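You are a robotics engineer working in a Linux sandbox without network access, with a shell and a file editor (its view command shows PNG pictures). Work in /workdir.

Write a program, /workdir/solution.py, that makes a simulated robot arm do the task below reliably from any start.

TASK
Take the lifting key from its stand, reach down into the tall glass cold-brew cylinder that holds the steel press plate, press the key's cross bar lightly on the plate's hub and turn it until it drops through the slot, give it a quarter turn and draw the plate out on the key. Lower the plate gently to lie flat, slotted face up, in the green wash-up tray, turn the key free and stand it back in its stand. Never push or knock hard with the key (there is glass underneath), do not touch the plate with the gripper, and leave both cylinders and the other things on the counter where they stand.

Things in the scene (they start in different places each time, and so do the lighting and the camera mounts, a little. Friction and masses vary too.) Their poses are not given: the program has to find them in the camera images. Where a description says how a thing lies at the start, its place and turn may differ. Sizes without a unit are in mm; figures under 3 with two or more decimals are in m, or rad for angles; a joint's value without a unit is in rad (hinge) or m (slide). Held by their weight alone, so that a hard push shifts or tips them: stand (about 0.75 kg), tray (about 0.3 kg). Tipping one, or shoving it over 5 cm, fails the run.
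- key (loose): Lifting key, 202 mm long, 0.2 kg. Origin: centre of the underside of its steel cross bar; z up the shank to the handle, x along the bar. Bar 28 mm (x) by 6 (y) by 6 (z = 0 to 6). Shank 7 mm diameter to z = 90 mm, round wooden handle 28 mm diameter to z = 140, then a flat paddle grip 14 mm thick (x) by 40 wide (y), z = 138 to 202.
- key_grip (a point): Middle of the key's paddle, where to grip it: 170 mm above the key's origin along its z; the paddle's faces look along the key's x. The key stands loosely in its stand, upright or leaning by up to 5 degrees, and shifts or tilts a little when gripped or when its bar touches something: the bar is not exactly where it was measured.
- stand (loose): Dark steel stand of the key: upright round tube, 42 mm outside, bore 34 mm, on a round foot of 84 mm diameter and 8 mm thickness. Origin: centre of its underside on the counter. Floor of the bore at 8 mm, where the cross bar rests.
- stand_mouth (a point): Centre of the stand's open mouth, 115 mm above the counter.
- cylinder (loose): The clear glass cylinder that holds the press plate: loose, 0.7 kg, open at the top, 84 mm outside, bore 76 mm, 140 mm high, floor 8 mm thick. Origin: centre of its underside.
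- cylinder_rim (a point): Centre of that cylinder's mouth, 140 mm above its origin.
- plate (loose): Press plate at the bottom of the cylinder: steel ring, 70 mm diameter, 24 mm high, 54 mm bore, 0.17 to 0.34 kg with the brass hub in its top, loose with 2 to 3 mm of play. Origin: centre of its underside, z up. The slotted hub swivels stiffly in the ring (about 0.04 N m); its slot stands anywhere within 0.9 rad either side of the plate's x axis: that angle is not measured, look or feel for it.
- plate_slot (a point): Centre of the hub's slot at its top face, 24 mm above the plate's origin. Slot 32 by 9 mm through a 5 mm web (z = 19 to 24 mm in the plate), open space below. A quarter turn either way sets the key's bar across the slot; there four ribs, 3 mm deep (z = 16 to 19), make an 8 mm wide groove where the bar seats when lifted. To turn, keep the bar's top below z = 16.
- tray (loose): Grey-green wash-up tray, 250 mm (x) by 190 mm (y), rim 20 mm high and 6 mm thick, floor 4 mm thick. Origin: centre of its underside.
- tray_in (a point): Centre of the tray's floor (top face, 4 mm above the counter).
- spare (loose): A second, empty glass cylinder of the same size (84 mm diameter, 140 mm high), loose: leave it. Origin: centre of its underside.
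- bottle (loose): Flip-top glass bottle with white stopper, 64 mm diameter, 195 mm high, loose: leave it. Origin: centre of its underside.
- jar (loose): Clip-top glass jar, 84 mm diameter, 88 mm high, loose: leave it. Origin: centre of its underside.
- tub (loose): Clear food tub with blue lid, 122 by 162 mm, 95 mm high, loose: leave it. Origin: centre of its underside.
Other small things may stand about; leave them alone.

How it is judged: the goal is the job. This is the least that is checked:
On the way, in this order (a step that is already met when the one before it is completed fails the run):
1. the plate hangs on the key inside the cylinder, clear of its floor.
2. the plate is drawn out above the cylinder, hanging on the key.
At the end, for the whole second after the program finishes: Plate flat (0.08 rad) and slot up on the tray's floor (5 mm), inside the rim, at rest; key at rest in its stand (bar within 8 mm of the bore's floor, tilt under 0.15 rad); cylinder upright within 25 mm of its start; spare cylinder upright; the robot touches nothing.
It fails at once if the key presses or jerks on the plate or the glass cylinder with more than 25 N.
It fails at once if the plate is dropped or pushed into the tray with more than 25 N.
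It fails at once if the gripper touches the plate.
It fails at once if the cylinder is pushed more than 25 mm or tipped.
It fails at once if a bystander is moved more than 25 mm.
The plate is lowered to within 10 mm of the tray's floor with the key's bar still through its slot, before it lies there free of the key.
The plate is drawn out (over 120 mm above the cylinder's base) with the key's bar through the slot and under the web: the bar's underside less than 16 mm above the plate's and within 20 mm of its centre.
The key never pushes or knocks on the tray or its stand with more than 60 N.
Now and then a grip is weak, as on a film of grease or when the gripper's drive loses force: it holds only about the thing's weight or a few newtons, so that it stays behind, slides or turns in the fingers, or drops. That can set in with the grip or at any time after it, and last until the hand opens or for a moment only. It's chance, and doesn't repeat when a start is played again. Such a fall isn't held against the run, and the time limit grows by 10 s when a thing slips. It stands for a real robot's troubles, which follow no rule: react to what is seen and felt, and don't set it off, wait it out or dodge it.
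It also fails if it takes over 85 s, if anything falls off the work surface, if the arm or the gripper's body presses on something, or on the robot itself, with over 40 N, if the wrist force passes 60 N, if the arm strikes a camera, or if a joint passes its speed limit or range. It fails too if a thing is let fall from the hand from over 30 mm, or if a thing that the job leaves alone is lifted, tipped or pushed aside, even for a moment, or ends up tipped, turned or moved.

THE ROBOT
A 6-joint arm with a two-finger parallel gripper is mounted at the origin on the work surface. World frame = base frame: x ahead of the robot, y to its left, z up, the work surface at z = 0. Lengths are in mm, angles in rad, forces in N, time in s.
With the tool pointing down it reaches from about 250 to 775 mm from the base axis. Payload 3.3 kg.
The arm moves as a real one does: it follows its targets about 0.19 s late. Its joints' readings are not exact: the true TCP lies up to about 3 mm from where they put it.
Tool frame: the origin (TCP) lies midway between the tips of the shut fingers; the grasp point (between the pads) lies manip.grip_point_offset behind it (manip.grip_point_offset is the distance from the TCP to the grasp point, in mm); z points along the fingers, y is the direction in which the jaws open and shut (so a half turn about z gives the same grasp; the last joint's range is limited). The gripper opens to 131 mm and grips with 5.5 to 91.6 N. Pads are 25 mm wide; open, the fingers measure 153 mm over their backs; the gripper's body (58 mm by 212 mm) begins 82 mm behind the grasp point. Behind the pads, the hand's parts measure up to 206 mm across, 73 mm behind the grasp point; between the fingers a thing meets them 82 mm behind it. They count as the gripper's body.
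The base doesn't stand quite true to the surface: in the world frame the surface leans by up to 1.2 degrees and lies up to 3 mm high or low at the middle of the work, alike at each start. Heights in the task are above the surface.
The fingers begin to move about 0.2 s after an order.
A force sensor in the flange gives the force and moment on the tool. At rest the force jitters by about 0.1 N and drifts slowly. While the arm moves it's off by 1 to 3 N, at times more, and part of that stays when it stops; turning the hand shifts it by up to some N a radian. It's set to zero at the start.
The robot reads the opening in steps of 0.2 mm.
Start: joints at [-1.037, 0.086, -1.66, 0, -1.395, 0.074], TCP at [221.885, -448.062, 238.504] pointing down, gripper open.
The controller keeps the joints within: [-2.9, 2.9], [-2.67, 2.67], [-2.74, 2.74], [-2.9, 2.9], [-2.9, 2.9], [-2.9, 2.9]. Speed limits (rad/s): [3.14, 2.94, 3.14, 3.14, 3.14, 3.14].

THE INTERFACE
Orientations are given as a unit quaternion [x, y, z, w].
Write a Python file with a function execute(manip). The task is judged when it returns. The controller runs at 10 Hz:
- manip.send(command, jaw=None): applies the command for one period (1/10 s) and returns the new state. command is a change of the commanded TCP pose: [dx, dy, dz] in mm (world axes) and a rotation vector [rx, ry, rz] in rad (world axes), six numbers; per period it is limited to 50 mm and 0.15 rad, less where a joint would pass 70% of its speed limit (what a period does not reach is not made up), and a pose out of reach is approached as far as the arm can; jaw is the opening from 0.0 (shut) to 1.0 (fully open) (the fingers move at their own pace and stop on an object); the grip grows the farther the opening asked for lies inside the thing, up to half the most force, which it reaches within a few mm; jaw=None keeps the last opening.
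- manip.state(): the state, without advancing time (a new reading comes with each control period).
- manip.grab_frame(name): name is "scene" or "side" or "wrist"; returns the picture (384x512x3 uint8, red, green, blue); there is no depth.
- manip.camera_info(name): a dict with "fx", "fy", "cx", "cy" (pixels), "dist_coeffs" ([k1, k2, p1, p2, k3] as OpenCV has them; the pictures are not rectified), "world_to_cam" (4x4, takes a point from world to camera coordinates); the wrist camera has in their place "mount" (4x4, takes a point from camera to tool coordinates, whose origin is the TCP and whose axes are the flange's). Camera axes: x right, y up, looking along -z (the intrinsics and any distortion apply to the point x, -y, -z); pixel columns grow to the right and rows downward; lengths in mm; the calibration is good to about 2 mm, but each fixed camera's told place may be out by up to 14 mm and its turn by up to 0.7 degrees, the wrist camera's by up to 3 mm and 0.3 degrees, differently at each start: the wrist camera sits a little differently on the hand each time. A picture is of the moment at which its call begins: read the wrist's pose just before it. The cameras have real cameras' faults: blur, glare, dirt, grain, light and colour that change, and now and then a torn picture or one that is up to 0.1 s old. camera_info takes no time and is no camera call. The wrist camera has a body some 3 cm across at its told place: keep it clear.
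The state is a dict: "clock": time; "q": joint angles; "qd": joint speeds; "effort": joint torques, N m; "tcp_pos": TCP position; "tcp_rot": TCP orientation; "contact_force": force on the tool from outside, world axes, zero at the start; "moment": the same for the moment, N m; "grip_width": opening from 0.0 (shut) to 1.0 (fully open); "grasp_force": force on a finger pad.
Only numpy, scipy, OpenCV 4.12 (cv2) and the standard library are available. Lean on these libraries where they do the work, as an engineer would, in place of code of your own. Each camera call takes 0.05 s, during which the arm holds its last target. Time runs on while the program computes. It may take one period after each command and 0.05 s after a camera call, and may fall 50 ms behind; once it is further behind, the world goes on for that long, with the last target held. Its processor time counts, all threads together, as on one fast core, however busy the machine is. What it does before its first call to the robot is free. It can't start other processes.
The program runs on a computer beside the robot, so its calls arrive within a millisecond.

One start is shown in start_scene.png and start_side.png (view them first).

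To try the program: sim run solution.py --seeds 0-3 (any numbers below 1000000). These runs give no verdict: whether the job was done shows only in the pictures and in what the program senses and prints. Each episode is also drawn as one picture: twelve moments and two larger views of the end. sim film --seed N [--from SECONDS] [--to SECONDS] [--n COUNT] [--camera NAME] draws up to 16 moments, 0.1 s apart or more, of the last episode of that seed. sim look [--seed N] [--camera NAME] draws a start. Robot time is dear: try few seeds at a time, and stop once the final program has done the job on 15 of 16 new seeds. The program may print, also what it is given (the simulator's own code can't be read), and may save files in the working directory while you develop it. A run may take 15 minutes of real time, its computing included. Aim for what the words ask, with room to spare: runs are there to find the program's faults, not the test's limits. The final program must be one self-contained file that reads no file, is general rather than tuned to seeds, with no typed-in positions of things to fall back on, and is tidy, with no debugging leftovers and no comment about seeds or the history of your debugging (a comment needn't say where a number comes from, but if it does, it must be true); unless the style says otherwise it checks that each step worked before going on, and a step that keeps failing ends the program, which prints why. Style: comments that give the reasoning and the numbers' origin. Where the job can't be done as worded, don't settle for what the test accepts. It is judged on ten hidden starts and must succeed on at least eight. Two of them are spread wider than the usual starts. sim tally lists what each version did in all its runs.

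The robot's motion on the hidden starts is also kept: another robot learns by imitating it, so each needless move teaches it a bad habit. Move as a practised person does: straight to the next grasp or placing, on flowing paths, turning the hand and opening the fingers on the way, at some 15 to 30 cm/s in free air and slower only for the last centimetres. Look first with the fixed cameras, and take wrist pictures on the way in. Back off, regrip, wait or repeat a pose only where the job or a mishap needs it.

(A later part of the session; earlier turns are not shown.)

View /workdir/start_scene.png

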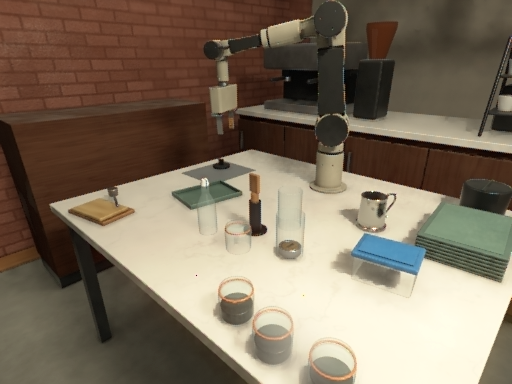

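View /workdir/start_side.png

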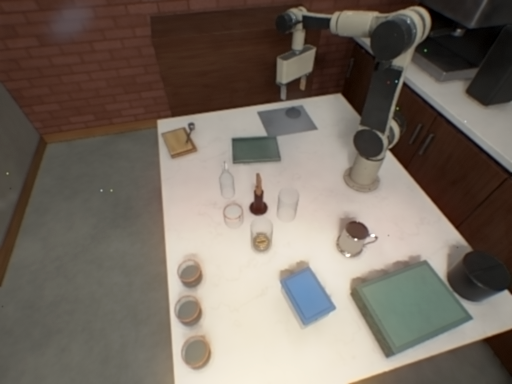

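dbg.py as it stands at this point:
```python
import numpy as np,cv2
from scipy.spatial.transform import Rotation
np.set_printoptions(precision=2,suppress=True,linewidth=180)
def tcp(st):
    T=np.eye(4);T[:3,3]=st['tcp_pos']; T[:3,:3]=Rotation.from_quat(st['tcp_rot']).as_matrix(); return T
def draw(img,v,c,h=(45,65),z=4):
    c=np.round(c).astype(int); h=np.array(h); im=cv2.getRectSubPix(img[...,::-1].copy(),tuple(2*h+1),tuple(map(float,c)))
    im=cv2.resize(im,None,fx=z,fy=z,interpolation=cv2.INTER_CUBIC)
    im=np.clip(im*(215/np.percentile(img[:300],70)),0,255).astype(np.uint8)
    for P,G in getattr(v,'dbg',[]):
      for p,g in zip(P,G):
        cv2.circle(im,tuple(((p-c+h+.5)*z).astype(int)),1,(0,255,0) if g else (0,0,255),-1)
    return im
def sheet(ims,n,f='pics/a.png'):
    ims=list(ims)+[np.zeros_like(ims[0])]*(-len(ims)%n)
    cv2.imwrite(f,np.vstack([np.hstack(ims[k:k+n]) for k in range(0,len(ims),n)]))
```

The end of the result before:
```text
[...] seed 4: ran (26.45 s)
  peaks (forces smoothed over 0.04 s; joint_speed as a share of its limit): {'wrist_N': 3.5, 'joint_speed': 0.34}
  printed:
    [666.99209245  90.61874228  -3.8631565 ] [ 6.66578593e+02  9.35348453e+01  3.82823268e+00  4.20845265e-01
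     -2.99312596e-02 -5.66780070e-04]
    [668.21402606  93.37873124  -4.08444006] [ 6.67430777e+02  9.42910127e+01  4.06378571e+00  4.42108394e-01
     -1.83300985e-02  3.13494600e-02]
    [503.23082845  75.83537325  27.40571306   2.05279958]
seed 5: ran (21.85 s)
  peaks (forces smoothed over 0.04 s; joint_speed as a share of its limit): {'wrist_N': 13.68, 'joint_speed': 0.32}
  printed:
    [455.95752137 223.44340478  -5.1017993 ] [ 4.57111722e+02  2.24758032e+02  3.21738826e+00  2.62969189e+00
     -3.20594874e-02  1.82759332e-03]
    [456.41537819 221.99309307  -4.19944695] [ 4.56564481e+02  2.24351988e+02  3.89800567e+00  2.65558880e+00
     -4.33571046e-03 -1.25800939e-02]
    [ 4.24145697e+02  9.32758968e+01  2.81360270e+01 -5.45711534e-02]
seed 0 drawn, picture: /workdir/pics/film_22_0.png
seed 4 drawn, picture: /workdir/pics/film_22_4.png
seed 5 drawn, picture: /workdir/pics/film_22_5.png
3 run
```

```bash
cd /workdir; cat > t6.py <<'E'
from dbg import *
import pickle
ims=[]
for i in (0,4,5):
    r=pickle.load(open(f'd/g{i}.pkl','rb')); N={n[0]:n[1] for n in r['notes']}
    W=[f for f in r['frames'] if f[0]=='wrist']; T=np.array([f[1]['clock'] for f in W])
    for t in (N['lift']-.05,N['fly'],N['down'],N['touch']-.9,N['touch'],None):
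        k=np.argmin(abs(T-t)) if t else np.argmin([f[1]['tcp_pos'][2]+1000*(f[1]['clock']<N['touch']) for f in W])
        ims.append(draw(W[k][2],None,(280,225),(50,95),3))
    z=238.08
    for s in r['states']:
        z+=s['cmd'][2]
        if i!=5 and (N['close']-.2<s['clock']<N['lift']+1.5 and i==0 or s['clock']>N['touch']-.3): print('%.2f'%s['clock'],'%.2f'%z,s['tcp_pos'],s['contact_force'],s['moment']*10,'%.1f %.1f'%(s['grip_width']*131,s['grasp_force']))
    print()
sheet(ims,6)
E
python3 t6.py
```

View /workdir/pics/a.png

```text
7.65 162.60 [607.79 128.08 163.43] [-8.12 -7.59  0.2 ] [-2.56  3.    1.08] 50.0 0.0
7.75 162.60 [607.76 128.07 163.3 ] [-8.21 -7.29 -0.12] [-2.48  2.92  1.09] 50.0 0.0
7.85 162.60 [607.71 128.05 163.17] [-8.07 -7.39 -0.02] [-2.35  2.71  1.02] 50.0 0.0
8.00 162.60 [607.69 128.04 163.1 ] [-8.02 -7.19  0.12] [-2.51  2.7   0.98] 50.0 0.0
8.10 162.60 [607.68 128.04 163.08] [-7.74 -6.97  0.27] [-2.33  2.84  0.92] 50.0 0.0
8.20 162.60 [607.62 128.16 163.04] [-7.93 -7.38  0.09] [-2.47  2.73  0.91] 35.6 0.0
8.30 162.60 [607.68 128.17 163.03] [-4.33 -9.81 -1.12] [-8.23 -5.06  0.74] 13.8 35.5
8.40 162.60 [607.67 128.2  163.02] [-8.22 -7.93  0.26] [-3.11  2.45  1.15] 13.8 45.8
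8.50 162.60 [607.68 128.2  163.03] [-7.9  -7.41  0.23] [-2.97  2.44  0.97] 13.8 45.8
8.60 162.60 [607.68 128.21 163.02] [-8.17 -7.49  0.42] [-2.91  2.44  1.26] 13.8 45.8
8.70 162.60 [607.68 128.21 163.02] [-8.   -7.44  0.21] [-3.06  2.34  0.96] 13.8 45.8
8.80 162.60 [607.67 128.21 163.01] [-8.09 -7.6   0.37] [-2.83  2.53  0.9 ] 13.8 45.8
8.90 162.60 [607.67 128.2  163.01] [-8.33 -7.5   0.15] [-2.76  2.26  1.03] 13.8 45.8
9.05 165.47 [607.67 128.21 163.02] [-8.16 -7.68  0.13] [-3.01  2.35  1.16] 13.8 45.8
9.20 182.67 [607.48 128.17 163.05] [-7.19 -7.58 -1.76] [-2.43  0.94  1.05] 13.8 45.8
9.35 216.71 [605.55 127.63 172.62] [-7.3  -7.7  -5.52] [-3.22  0.95  0.94] 13.8 45.8
9.50 257.10 [607.14 128.07 202.36] [-8.62 -7.14 -3.51] [-2.37  2.08  0.95] 13.8 45.8
9.65 297.58 [607.92 128.29 239.64] [-7.42 -8.53 -2.76] [-2.72  2.45  1.05] 13.8 45.8
9.80 333.41 [608.51 128.45 279.42] [-7.95 -7.04 -2.35] [-2.29  2.32  1.25] 13.8 45.8
9.95 353.32 [608.85 128.54 317.11] [-8.49 -6.98 -2.48] [-2.58  2.38  0.94] 13.8 45.8
10.10 357.59 [608.58 128.48 345.24] [-7.83 -7.35 -0.61] [-2.57  2.8   1.04] 13.8 45.8
10.25 357.60 [607.89 128.27 355.36] [-9.01 -7.48 -1.98] [-2.64  2.84  1.08] 13.8 45.8
15.10 196.60 [496.16 113.94 197.97] [-8.52 -6.35 -1.68] [-2.24  2.97  1.06] 13.8 45.8
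15.20 196.60 [496.15 113.93 197.65] [-8.96 -6.98 -1.69] [-2.32  2.94  1.02] 13.8 45.8
15.30 196.60 [496.07 113.9  197.4 ] [-8.6  -6.88 -1.84] [-2.32  2.88  0.87] 13.8 45.8
15.45 196.00 [496.   113.88 197.16] [-8.54 -6.66 -1.73] [-2.22  3.11  1.08] 13.8 45.8
15.55 195.40 [496.   113.89 196.85] [-8.79 -7.28 -2.11] [-2.22  3.06  1.14] 13.8 45.8
15.65 194.80 [495.95 113.87 196.3 ] [-8.06 -7.16 -2.06] [-2.52  2.86  1.  ] 13.8 45.8
15.75 194.20 [495.92 113.85 195.68] [-7.94 -6.81 -2.08] [-2.29  2.77  1.14] 13.8 45.8
15.85 193.60 [495.91 113.85 195.09] [-8.56 -6.46 -1.84] [-2.22  2.93  1.05] 13.8 45.8
15.95 193.00 [495.91 113.86 194.5 ] [-8.47 -6.11 -1.96] [-2.3   3.04  0.85] 13.8 45.8
16.05 192.40 [495.91 113.86 193.91] [-8.71 -6.5  -1.98] [-2.23  2.94  1.19] 13.8 45.8
16.15 191.80 [495.91 113.86 193.31] [-8.58 -6.47 -2.13] [-2.27  2.97  0.88] 13.8 45.8
16.25 191.20 [495.91 113.86 192.71] [-8.45 -6.62 -1.84] [-1.99  2.88  1.15] 13.8 45.8
16.35 190.60 [495.91 113.86 192.11] [-8.83 -6.58 -1.62] [-2.24  3.06  1.14] 13.8 45.8
16.45 190.00 [495.91 113.85 191.51] [-8.75 -6.59 -2.02] [-1.95  2.89  1.05] 13.8 45.8
16.55 189.40 [495.91 113.86 190.91] [-8.57 -6.17 -1.88] [-2.14  2.94  0.89] 13.8 45.8
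16.65 188.80 [495.91 113.86 190.31] [-8.59 -6.34 -1.92] [-2.24  2.87  1.06] 13.8 45.8
16.75 188.20 [495.91 113.87 189.71] [-8.83 -6.14 -2.02] [-2.18  3.15  1.  ] 13.8 45.8
16.85 187.60 [495.92 113.86 189.11] [-8.54 -6.31 -1.92] [-2.25  2.79  1.01] 13.8 45.8
16.95 187.00 [495.91 113.86 188.52] [-8.33 -6.95 -2.09] [-2.23  2.83  1.15] 13.8 45.8
17.05 186.40 [495.91 113.85 187.91] [-8.29 -6.9  -1.73] [-2.31  2.85  1.11] 13.8 45.8
17.15 185.80 [495.92 113.86 187.32] [-8.79 -6.79 -1.75] [-2.37  2.81  0.85] 13.8 45.8
17.25 185.20 [496.   113.88 186.92] [-9.47 -6.43  2.68] [-2.12  4.43  0.93] 13.8 45.8
17.35 185.20 [496.14 113.91 186.85] [-9.58 -6.73  5.35] [-2.71  6.63  1.08] 13.8 45.8
17.45 185.20 [496.41 113.99 186.8 ] [-9.63 -7.09  7.54] [-3.53  5.95  1.02] 13.8 45.8
17.55 185.20 [496.48 114.02 186.8 ] [-9.43 -7.19  7.31] [-3.65  5.96  0.87] 13.8 45.8
17.65 185.20 [496.53 114.03 186.81] [-9.73 -7.46  7.21] [-4.05  6.16  1.12] 13.8 45.8
17.75 185.20 [496.53 114.03 186.8 ] [-9.71 -7.27  7.28] [-3.79  6.02  1.02] 13.8 45.8
17.85 185.20 [496.54 114.03 186.81] [-9.84 -7.18  7.  ] [-3.94  6.1   1.1 ] 13.8 45.8
17.95 185.20 [496.53 114.03 186.8 ] [-9.81 -7.21  7.32] [-4.    6.17  1.09] 13.8 45.8
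18.05 185.20 [496.54 114.02 186.81] [-9.67 -7.33  7.42] [-3.87  6.2   1.  ] 13.8 45.8
18.20 185.00 [496.54 114.03 186.8 ] [-9.73 -7.19  7.3 ] [-3.95  6.18  1.  ] 13.8 45.8
18.30 185.00 [496.53 114.02 186.8 ] [-9.42 -7.41  7.45] [-3.99  6.07  0.92] 13.8 45.8
18.40 184.80 [496.54 114.02 186.81] [-9.53 -7.32  7.3 ] [-3.77  6.07  1.01] 13.8 45.8
18.50 184.80 [496.6  114.04 186.76] [-10.05  -7.54  10.16] [-3.96  7.37  0.86] 13.8 45.8
18.60 184.60 [496.6  114.04 186.75] [-10.21  -7.32  10.4 ] [-4.07  7.43  1.07] 13.8 45.8
18.70 184.60 [496.6  114.05 186.76] [-9.78 -7.35 10.07] [-4.31  7.4   1.1 ] 13.8 45.8
18.80 184.40 [496.62 114.05 186.76] [-10.26  -7.35   9.86] [-4.31  7.89  0.98] 13.8 45.8
18.90 184.40 [496.85 114.12 186.76] [-9.84 -7.54 10.21] [-4.34  7.25  0.98] 13.8 45.8
19.00 184.20 [496.85 114.11 186.73] [-10.04  -7.85  12.6 ] [-4.3   7.27  0.98] 13.8 45.8
19.10 184.20 [496.89 114.13 186.72] [-9.75 -7.54 12.77] [-4.45  7.93  1.02] 13.8 45.8
19.25 189.20 [496.91 114.13 186.72] [-9.96 -7.45 12.85] [-4.48  8.22  1.01] 13.8 45.8
19.40 194.20 [496.76 114.09 186.72] [-9.48 -7.64 11.66] [-3.84  5.61  0.89] 13.8 45.8
19.55 194.20 [494.7  113.48 187.75] [-8.46 -6.68 -2.64] [-2.21  3.05  1.07] 13.8 45.8
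19.65 194.20 [494.79 113.51 189.5 ] [-8.26 -6.09 -2.02] [-2.07  2.72  1.  ] 13.8 45.8
19.75 194.20 [495.4  113.7  191.53] [-8.71 -6.67 -2.31] [-2.22  2.79  0.93] 13.8 45.8
19.85 194.20 [495.68 113.78 192.99] [-8.8  -6.82 -2.72] [-2.45  2.91  0.97] 13.8 45.8

16.90 196.42 [503.58  75.59 197.78] [-0.33  2.87  0.39] [ 1.02 -0.06  0.03] 0.4 0.0
17.00 196.42 [503.57  75.59 197.47] [-0.53  3.25  0.48] [1.19 0.1  0.02] 0.4 0.0
17.10 196.42 [503.5   75.58 197.22] [-0.46  3.16  0.28] [ 0.93  0.1  -0.03] 0.4 0.0
17.25 195.82 [503.42  75.56 196.99] [-0.14  2.95  0.58] [ 1.03  0.   -0.11] 0.4 0.0
17.35 195.22 [503.42  75.55 196.68] [-0.33  3.42  0.78] [ 1.21  0.12 -0.03] 0.4 0.0
17.45 194.62 [503.38  75.55 196.13] [0.03 3.4  0.37] [ 1.13 -0.03 -0.17] 0.4 0.0
17.55 194.02 [503.34  75.54 195.52] [0.26 3.54 0.28] [ 1.19 -0.1  -0.21] 0.4 0.0
17.65 193.42 [503.33  75.54 194.92] [0.18 3.51 0.47] [ 1.18 -0.11 -0.04] 0.4 0.0
17.75 192.82 [503.33  75.54 194.33] [0.32 3.25 0.54] [ 1.29 -0.28  0.13] 0.4 0.0
17.85 192.22 [503.33  75.54 193.73] [0.02 3.69 0.68] [ 1.31 -0.07 -0.  ] 0.4 0.0
17.95 191.62 [503.34  75.55 193.14] [0.16 3.53 0.63] [1.33 0.04 0.04] 0.4 0.0
18.05 191.02 [503.33  75.54 192.53] [0.02 3.23 0.93] [ 1.28  0.03 -0.05] 0.4 0.0
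18.15 190.42 [503.34  75.54 191.94] [0.36 3.31 0.76] [ 1.06 -0.07 -0.04] 0.4 0.0
18.25 189.82 [503.34  75.54 191.34] [0.06 2.94 0.3 ] [ 1.1  -0.1  -0.25] 0.4 0.0
18.35 189.22 [503.33  75.55 190.74] [0.48 2.71 0.1 ] [ 0.92 -0.03 -0.03] 0.4 0.0
18.45 188.62 [503.34  75.54 190.14] [-0.21  3.17  0.55] [ 1.1   0.04 -0.04] 0.4 0.0
18.55 188.02 [503.33  75.54 189.54] [0.09 2.85 0.43] [ 0.99 -0.11 -0.13] 0.4 0.0
18.65 187.42 [503.33  75.54 188.94] [-0.14  2.83  0.55] [ 1.24 -0.01  0.02] 0.4 0.0
18.75 186.82 [503.33  75.54 188.33] [-0.32  3.01  0.61] [0.95 0.27 0.11] 0.4 0.0
18.85 186.22 [503.34  75.54 187.74] [-0.22  3.26  0.34] [ 1.09  0.22 -0.05] 0.4 0.0
18.95 185.62 [503.31  75.64 187.12] [-0.05  3.01  0.61] [ 1.12 -0.01 -0.03] 0.4 0.0
19.05 185.02 [503.3   75.69 186.52] [0.08 2.9  0.56] [ 1.01  0.14 -0.16] 0.4 0.0
19.15 184.42 [503.3   75.68 185.92] [-0.01  3.24  0.59] [ 1.22 -0.06 -0.1 ] 0.4 0.0
19.25 183.82 [503.3   75.68 185.32] [-0.11  3.42  0.43] [ 1.01 -0.01 -0.08] 0.4 0.0
19.35 183.22 [503.29  75.69 184.71] [0.   3.46 0.54] [1.01 0.16 0.03] 0.4 0.0
19.45 182.62 [503.29  75.68 184.12] [-0.47  3.41  0.35] [ 1.09 -0.   -0.04] 0.4 0.0
19.55 182.02 [503.3   75.68 183.52] [0.02 3.65 0.39] [ 1.23  0.13 -0.17] 0.4 0.0
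19.65 181.42 [503.3   75.69 182.92] [0.03 3.79 0.48] [ 1.23  0.03 -0.2 ] 0.4 0.0
19.75 180.82 [503.3   75.69 182.32] [-0.11  3.71  0.54] [ 1.17  0.16 -0.04] 0.4 0.0
19.85 180.22 [503.3   75.68 181.72] [-0.22  3.23  0.37] [1.05 0.18 0.1 ] 0.4 0.0
19.95 179.62 [503.3   75.69 181.13] [-0.29  3.97  0.43] [ 1.5   0.09 -0.01] 0.4 0.0
20.05 179.02 [503.3   75.68 180.51] [0.12 3.48 0.12] [ 1.12 -0.02 -0.13] 0.4 0.0
20.15 178.42 [503.3   75.7  179.92] [-0.18  3.62  0.44] [ 1.5   0.13 -0.08] 0.4 0.0
20.25 177.82 [503.29  75.68 179.31] [-0.21  3.54  0.67] [ 1.07  0.07 -0.1 ] 0.4 0.0
20.35 177.22 [503.29  75.68 178.71] [-0.17  3.41  0.6 ] [ 1.21 -0.1  -0.12] 0.4 0.0
20.45 176.62 [503.29  75.69 178.11] [0.34 3.75 0.67] [ 1.2  -0.03 -0.1 ] 0.4 0.0
20.55 176.02 [503.29  75.68 177.52] [0.1  3.07 0.72] [ 1.05 -0.1   0.02] 0.4 0.0
20.65 175.42 [503.3   75.68 176.91] [0.04 3.49 0.55] [ 1.18  0.1  -0.11] 0.4 0.0
20.75 174.82 [503.29  75.68 176.32] [-0.1   3.45  0.44] [ 1.32 -0.03 -0.13] 0.4 0.0
20.85 174.22 [503.29  75.69 175.72] [-0.17  3.12  0.77] [ 1.14  0.08 -0.12] 0.4 0.0
20.95 173.62 [503.29  75.68 175.11] [-0.58  3.63  0.62] [ 1.09  0.26 -0.03] 0.4 0.0
21.05 173.02 [503.3   75.69 174.51] [-0.36  3.36  0.59] [ 1.23  0.14 -0.16] 0.4 0.0
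21.15 172.42 [503.3   75.68 173.92] [-0.86  3.38  1.18] [1.3  0.17 0.18] 0.4 0.0
21.25 172.42 [503.28  75.69 173.34] [-0.55  3.31  0.89] [1.3  0.33 0.13] 0.4 0.0
21.35 172.42 [503.25  75.67 172.98] [-0.38  3.24  0.61] [ 1.14  0.09 -0.04] 0.4 0.0
21.45 172.42 [503.29  75.68 172.89] [-0.39  3.18  0.7 ] [ 1.18 -0.06 -0.14] 0.4 0.0
21.55 172.42 [503.31  75.69 172.89] [-0.35  3.47  0.74] [ 1.16  0.23 -0.17] 0.4 0.0
21.65 172.42 [503.31  75.7  172.88] [-0.64  3.41  0.77] [1.08 0.02 0.11] 0.4 0.0
21.75 172.42 [503.31  75.69 172.86] [-0.66  3.63  0.95] [1.27 0.25 0.01] 0.4 0.0
21.85 172.42 [503.29  75.69 172.85] [-0.63  3.54  0.85] [1.41 0.14 0.06] 0.4 0.0
21.95 172.42 [503.3   75.68 172.85] [-0.61  3.43  0.84] [ 1.15 -0.07 -0.08] 0.4 0.0
22.10 172.22 [503.3   75.69 172.85] [-0.39  3.44  0.97] [1.17 0.08 0.02] 0.4 0.0
22.20 172.22 [503.24  75.68 172.8 ] [-0.42  3.38  0.76] [1.3  0.08 0.23] 0.4 0.0
22.30 172.02 [503.19  75.66 172.75] [-0.59  3.61  0.66] [ 1.18  0.26 -0.16] 0.4 0.0
22.40 172.02 [503.4   75.71 172.68] [-0.33  3.75  0.85] [ 1.38  0.13 -0.16] 0.4 0.0
22.50 171.82 [503.32  75.69 172.54] [-0.13  3.8   0.78] [ 1.34 -0.01  0.1 ] 0.4 0.0
22.60 171.82 [503.21  75.66 172.26] [-0.18  3.56  0.55] [1.24 0.06 0.12] 0.4 0.0
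22.70 171.62 [503.25  75.67 172.15] [-0.32  3.65  0.66] [ 1.07 -0.07  0.06] 0.4 0.0
22.80 171.62 [503.36  75.71 172.1 ] [-0.41  3.52  0.63] [ 1.15  0.05 -0.02] 0.4 0.0
22.90 171.42 [503.32  75.7  172.04] [-0.14  3.61  0.52] [ 1.42  0.06 -0.21] 0.4 0.0
23.00 171.42 [503.32  75.69 171.97] [-0.    3.63  0.35] [1.26 0.12 0.11] 0.4 0.0
23.10 171.22 [503.32  75.7  171.92] [-0.09  3.53  0.43] [ 1.16 -0.04  0.03] 0.4 0.0
23.20 171.22 [503.33  75.7  171.87] [-0.07  3.33  0.58] [ 1.25 -0.06 -0.04] 0.4 0.0
23.30 171.02 [503.32  75.7  171.8 ] [-0.28  3.44  0.61] [1.32 0.05 0.05] 0.4 0.0
23.40 171.02 [503.31  75.69 171.57] [-0.23  3.23  0.4 ] [1.11 0.02 0.01] 0.4 0.0
23.50 170.82 [503.26  75.68 171.35] [-0.29  3.61  0.72] [ 1.18  0.1  -0.06] 0.4 0.0
23.60 170.82 [503.28  75.69 171.27] [0.01 3.26 0.61] [ 1.28  0.12 -0.11] 0.4 0.0
23.70 170.62 [503.28  75.68 171.22] [-0.07  3.49  0.6 ] [1.03 0.12 0.04] 0.4 0.0
23.80 170.62 [503.29  75.69 171.15] [-0.31  3.28  0.95] [ 1.12 -0.1   0.01] 0.4 0.0
23.90 170.42 [503.3   75.69 171.1 ] [0.01 3.33 0.33] [ 1.12  0.19 -0.06] 0.4 0.0
24.00 170.42 [503.31  75.69 171.04] [-0.18  3.23  0.68] [ 1.15 -0.05 -0.04] 0.4 0.0
24.10 170.22 [503.31  75.69 170.98] [-0.04  3.21  0.6 ] [1.43 0.13 0.05] 0.4 0.0
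24.20 170.22 [503.32  75.68 170.85] [-0.26  3.26  0.46] [ 1.16 -0.08 -0.17] 0.4 0.0
24.30 170.02 [503.27  75.69 170.59] [-0.23  3.39  0.64] [ 1.25  0.1  -0.01] 0.4 0.0
24.40 170.02 [503.26  75.68 170.44] [-0.12  3.44  0.68] [1.27 0.14 0.04] 0.4 0.0
24.55 175.02 [503.26  75.68 170.39] [-0.03  3.34  0.38] [ 1.11  0.08 -0.08] 0.4 0.0
24.70 180.02 [502.62  75.54 170.47] [0.25 3.91 0.06] [ 1.14 -0.22 -0.1 ] 0.4 0.0
24.85 180.02 [502.15  75.44 174.62] [0.17 3.28 0.26] [ 0.91 -0.01 -0.1 ] 0.4 0.0
24.95 180.02 [503.07  75.64 177.8 ] [-0.35  3.23 -0.32] [ 1.17 -0.07  0.05] 0.4 0.0
25.05 180.02 [503.2   75.67 179.22] [-0.09  3.33 -0.46] [ 1.04  0.11 -0.05] 0.4 0.0
25.15 180.02 [503.16  75.66 179.73] [-0.28  3.45 -0.24] [0.95 0.16 0.17] 0.4 0.0
```

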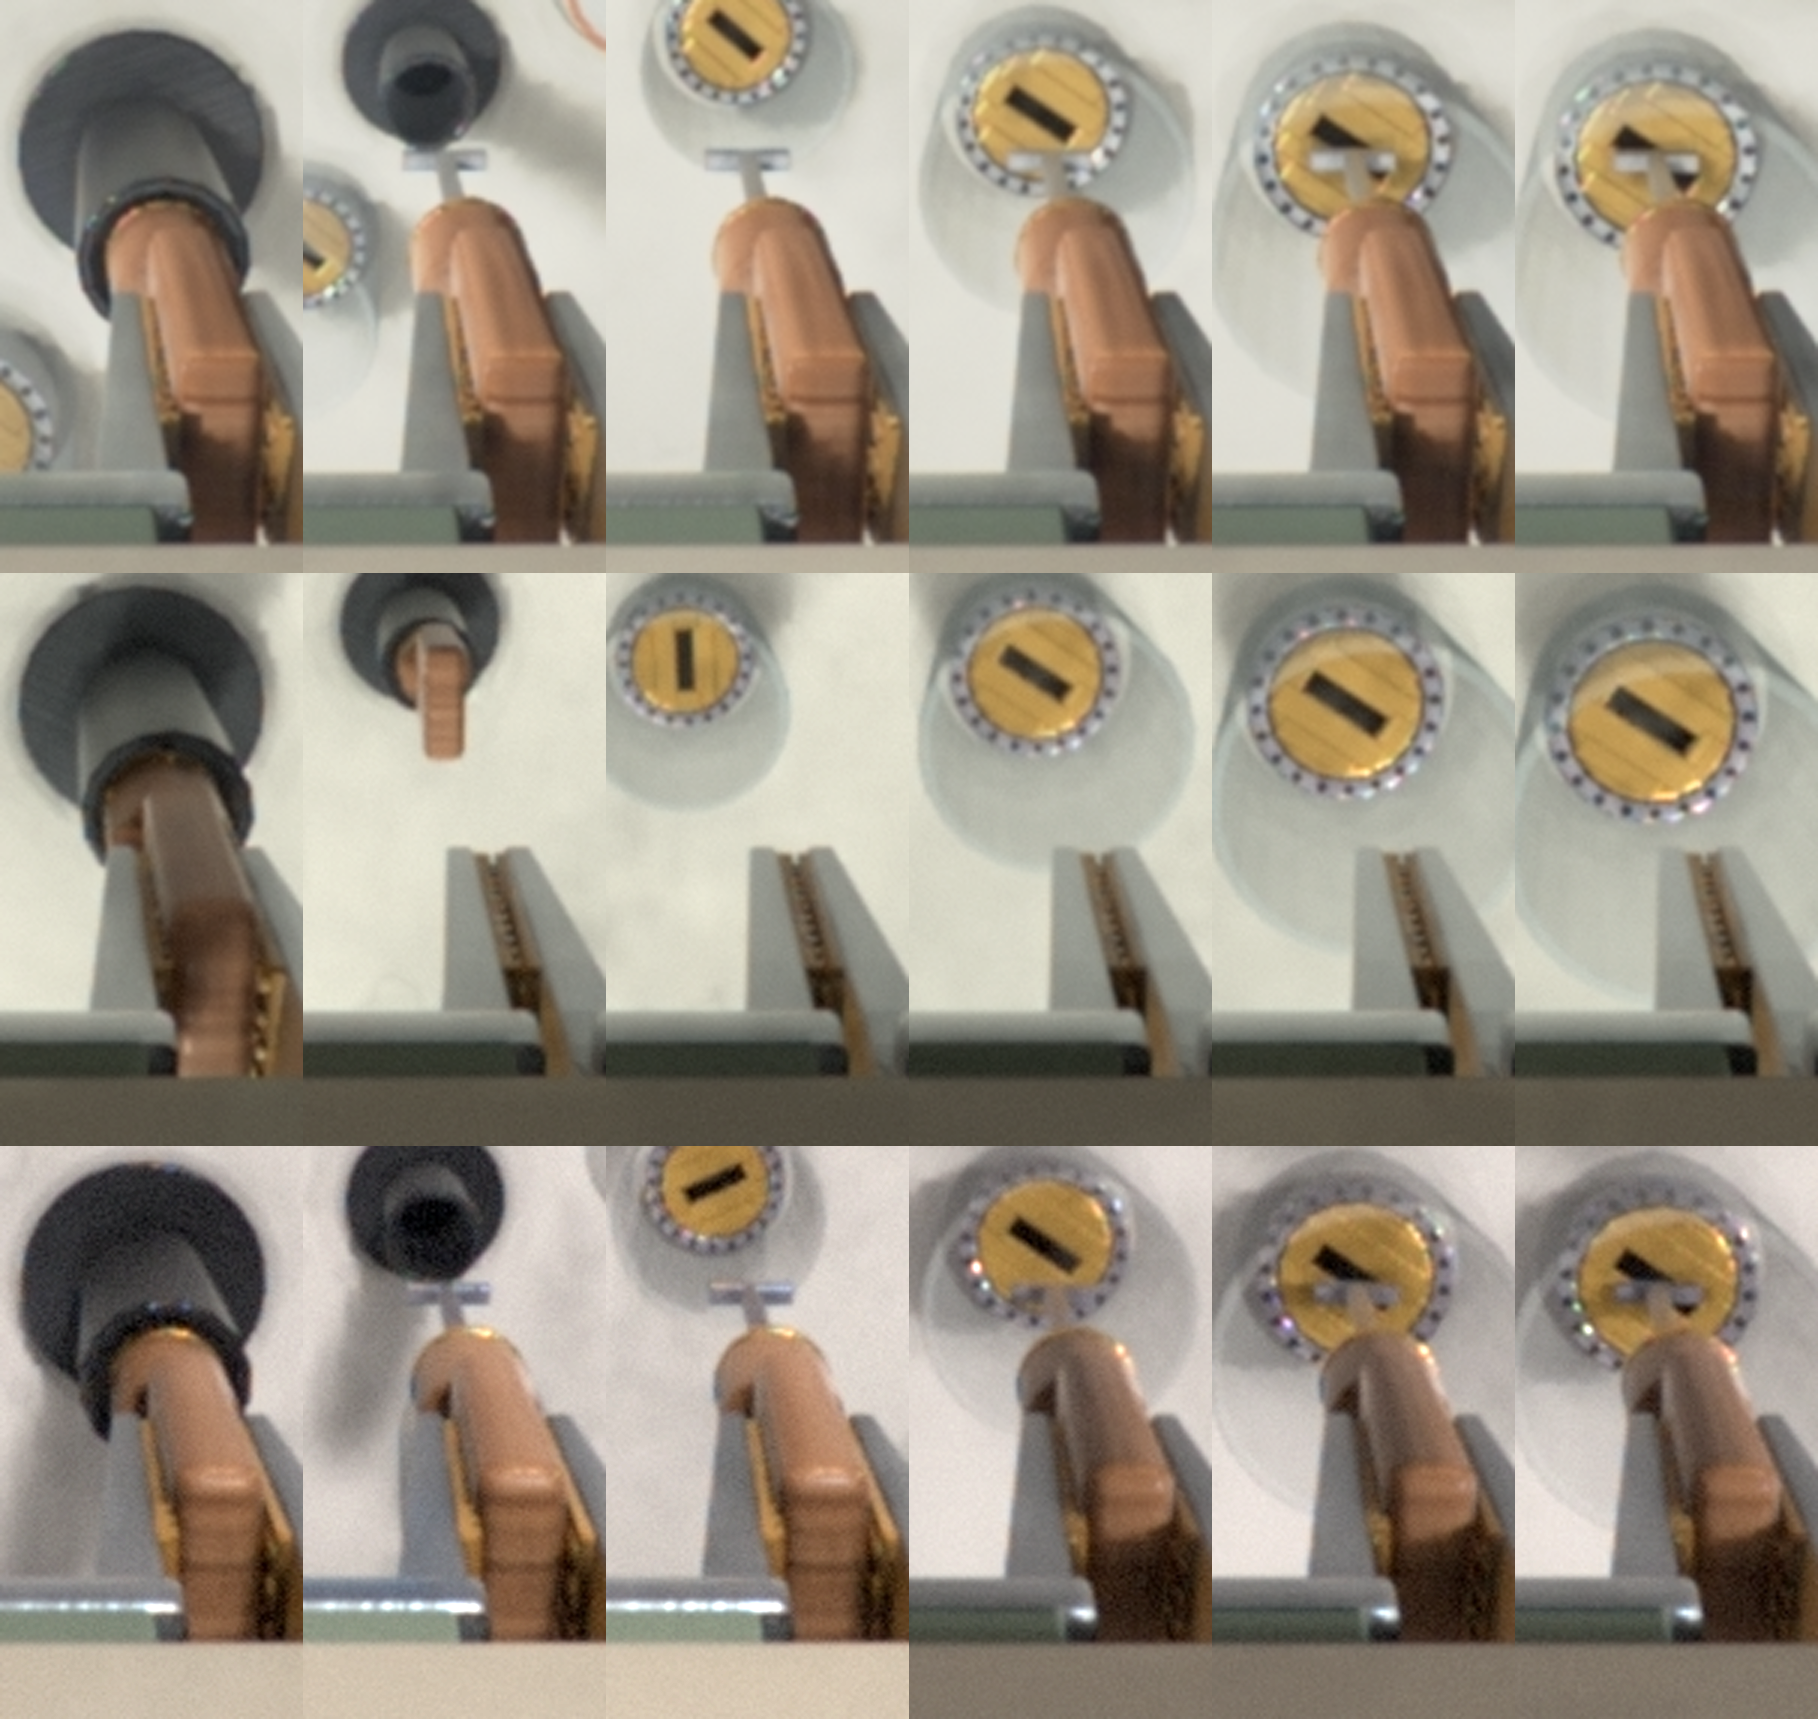

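```bash
cd /workdir; cat > t7.py <<'E'
from dbg import *
import pickle,sys
r=pickle.load(open(f'd/{sys.argv[1]}.pkl','rb')); a,b=map(float,sys.argv[2:4])
z=238.08
for s in r['states']:
    z+=s['cmd'][2]
    if a<s['clock']<b: print('%.2f'%s['clock'],'%.2f'%z,s['tcp_pos'],'%.3f'%s['q'][5],s['contact_force'],s['moment']*10,'%.1f %.1f'%(s['grip_width']*131,s['grasp_force']))
E
python3 t7.py g4 9.3 12; sim tally
```

View /workdir/pics/film_22_4.png

```text
9.35 162.42 [667.87  94.23 162.81] 1.324 [0.01 0.21 0.22] [-0.12  0.3   0.01] 13.9 15.4
9.45 162.42 [667.87  94.23 162.81] 1.324 [0.44 0.11 0.1 ] [ 0.13  0.26 -0.1 ] 13.9 15.3
9.55 162.42 [667.88  94.24 162.82] 1.324 [0.54 0.17 0.12] [-0.01  0.19  0.01] 13.9 15.3
9.65 162.42 [667.88  94.23 162.82] 1.324 [0.28 0.18 0.14] [-0.16  0.3   0.01] 13.9 15.3
9.80 165.29 [667.88  94.22 162.82] 1.324 [0.25 0.28 0.1 ] [-0.18  0.35 -0.01] 13.9 15.3
9.95 182.49 [667.67  94.19 162.86] 1.324 [ 1.21 -0.08 -2.24] [ 0.72 -1.6   0.07] 13.9 15.3
10.10 216.53 [665.95  93.87 172.32] 1.324 [ 0.39  0.86 -4.51] [ 0.73 -1.58 -0.09] 13.9 15.3
10.25 256.92 [667.45  94.14 201.85] 1.324 [ 1.07  1.17 -2.92] [-0.05 -0.67  0.05] 13.8 15.3
10.40 297.40 [668.43  94.33 239.54] 1.324 [ 0.03  1.46 -0.86] [ 0.19 -0.4  -0.04] 1.0 0.0
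10.55 333.23 [669.03  94.45 279.71] 1.324 [ 0.31  0.35 -0.93] [ 0.23 -0.54 -0.06] 0.4 0.0
10.70 353.14 [669.23  94.48 320.57] 1.324 [ 0.9  -0.33  0.45] [ 0.1  -0.32 -0.06] 0.4 0.0
10.85 357.41 [669.1   94.45 346.11] 1.324 [0.29 0.8  0.58] [ 0.22 -0.05  0.05] 0.4 0.0
11.00 357.42 [668.34  94.31 355.49] 1.324 [0.73 0.52 0.1 ] [ 0.06 -0.06 -0.17] 0.4 0.0
11.15 357.42 [667.71  94.2  356.8 ] 1.324 [ 0.36  0.26 -0.29] [ 0.16 -0.07 -0.1 ] 0.4 0.0
11.25 357.42 [667.6   94.17 357.13] 1.324 [ 0.44  0.48 -0.4 ] [ 0.26 -0.24 -0.06] 0.4 0.0
11.35 357.42 [667.65  94.18 357.47] 1.324 [ 0.15  0.27 -0.46] [ 0.16 -0.07 -0.13] 0.4 0.0
11.45 357.42 [667.7   94.19 357.67] 1.324 [ 0.31  0.76 -0.15] [ 0.3   0.05 -0.12] 0.4 0.0
11.60 357.42 [667.73  94.2  357.74] 1.324 [ 0.25  0.46 -0.16] [ 0.3   0.04 -0.03] 0.4 0.0
11.75 357.42 [665.64  93.78 356.41] 1.324 [ 1.63  0.83 -0.09] [ 0.3  -0.98 -0.02] 0.4 0.0
11.90 357.42 [652.57  91.19 355.05] 1.323 [ 1.45 -0.08  0.78] [ 0.52 -1.55  0.14] 0.4 0.0
version 1, probe.py: 1 runs, on seeds 0; peak wrist force 0 N, highest fall 0 mm, largest shift of a thing to be left alone 0 mm
version 2, probe.py: 12 runs, on seeds 0-11; peak wrist force 0 N, highest fall 0 mm, largest shift of a thing to be left alone 0 mm
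version 3, p2.py: 6 runs, on seeds 0,2,4-5,8,10; peak wrist force 1 N, highest fall 0 mm, largest shift of a thing to be left alone 0 mm
version 4, p3.py: 3 runs, on seeds 0,4-5; peak wrist force 14 N, highest fall 0 mm, largest shift of a thing to be left alone 0 mm
The program as it stands hasn't run.
```

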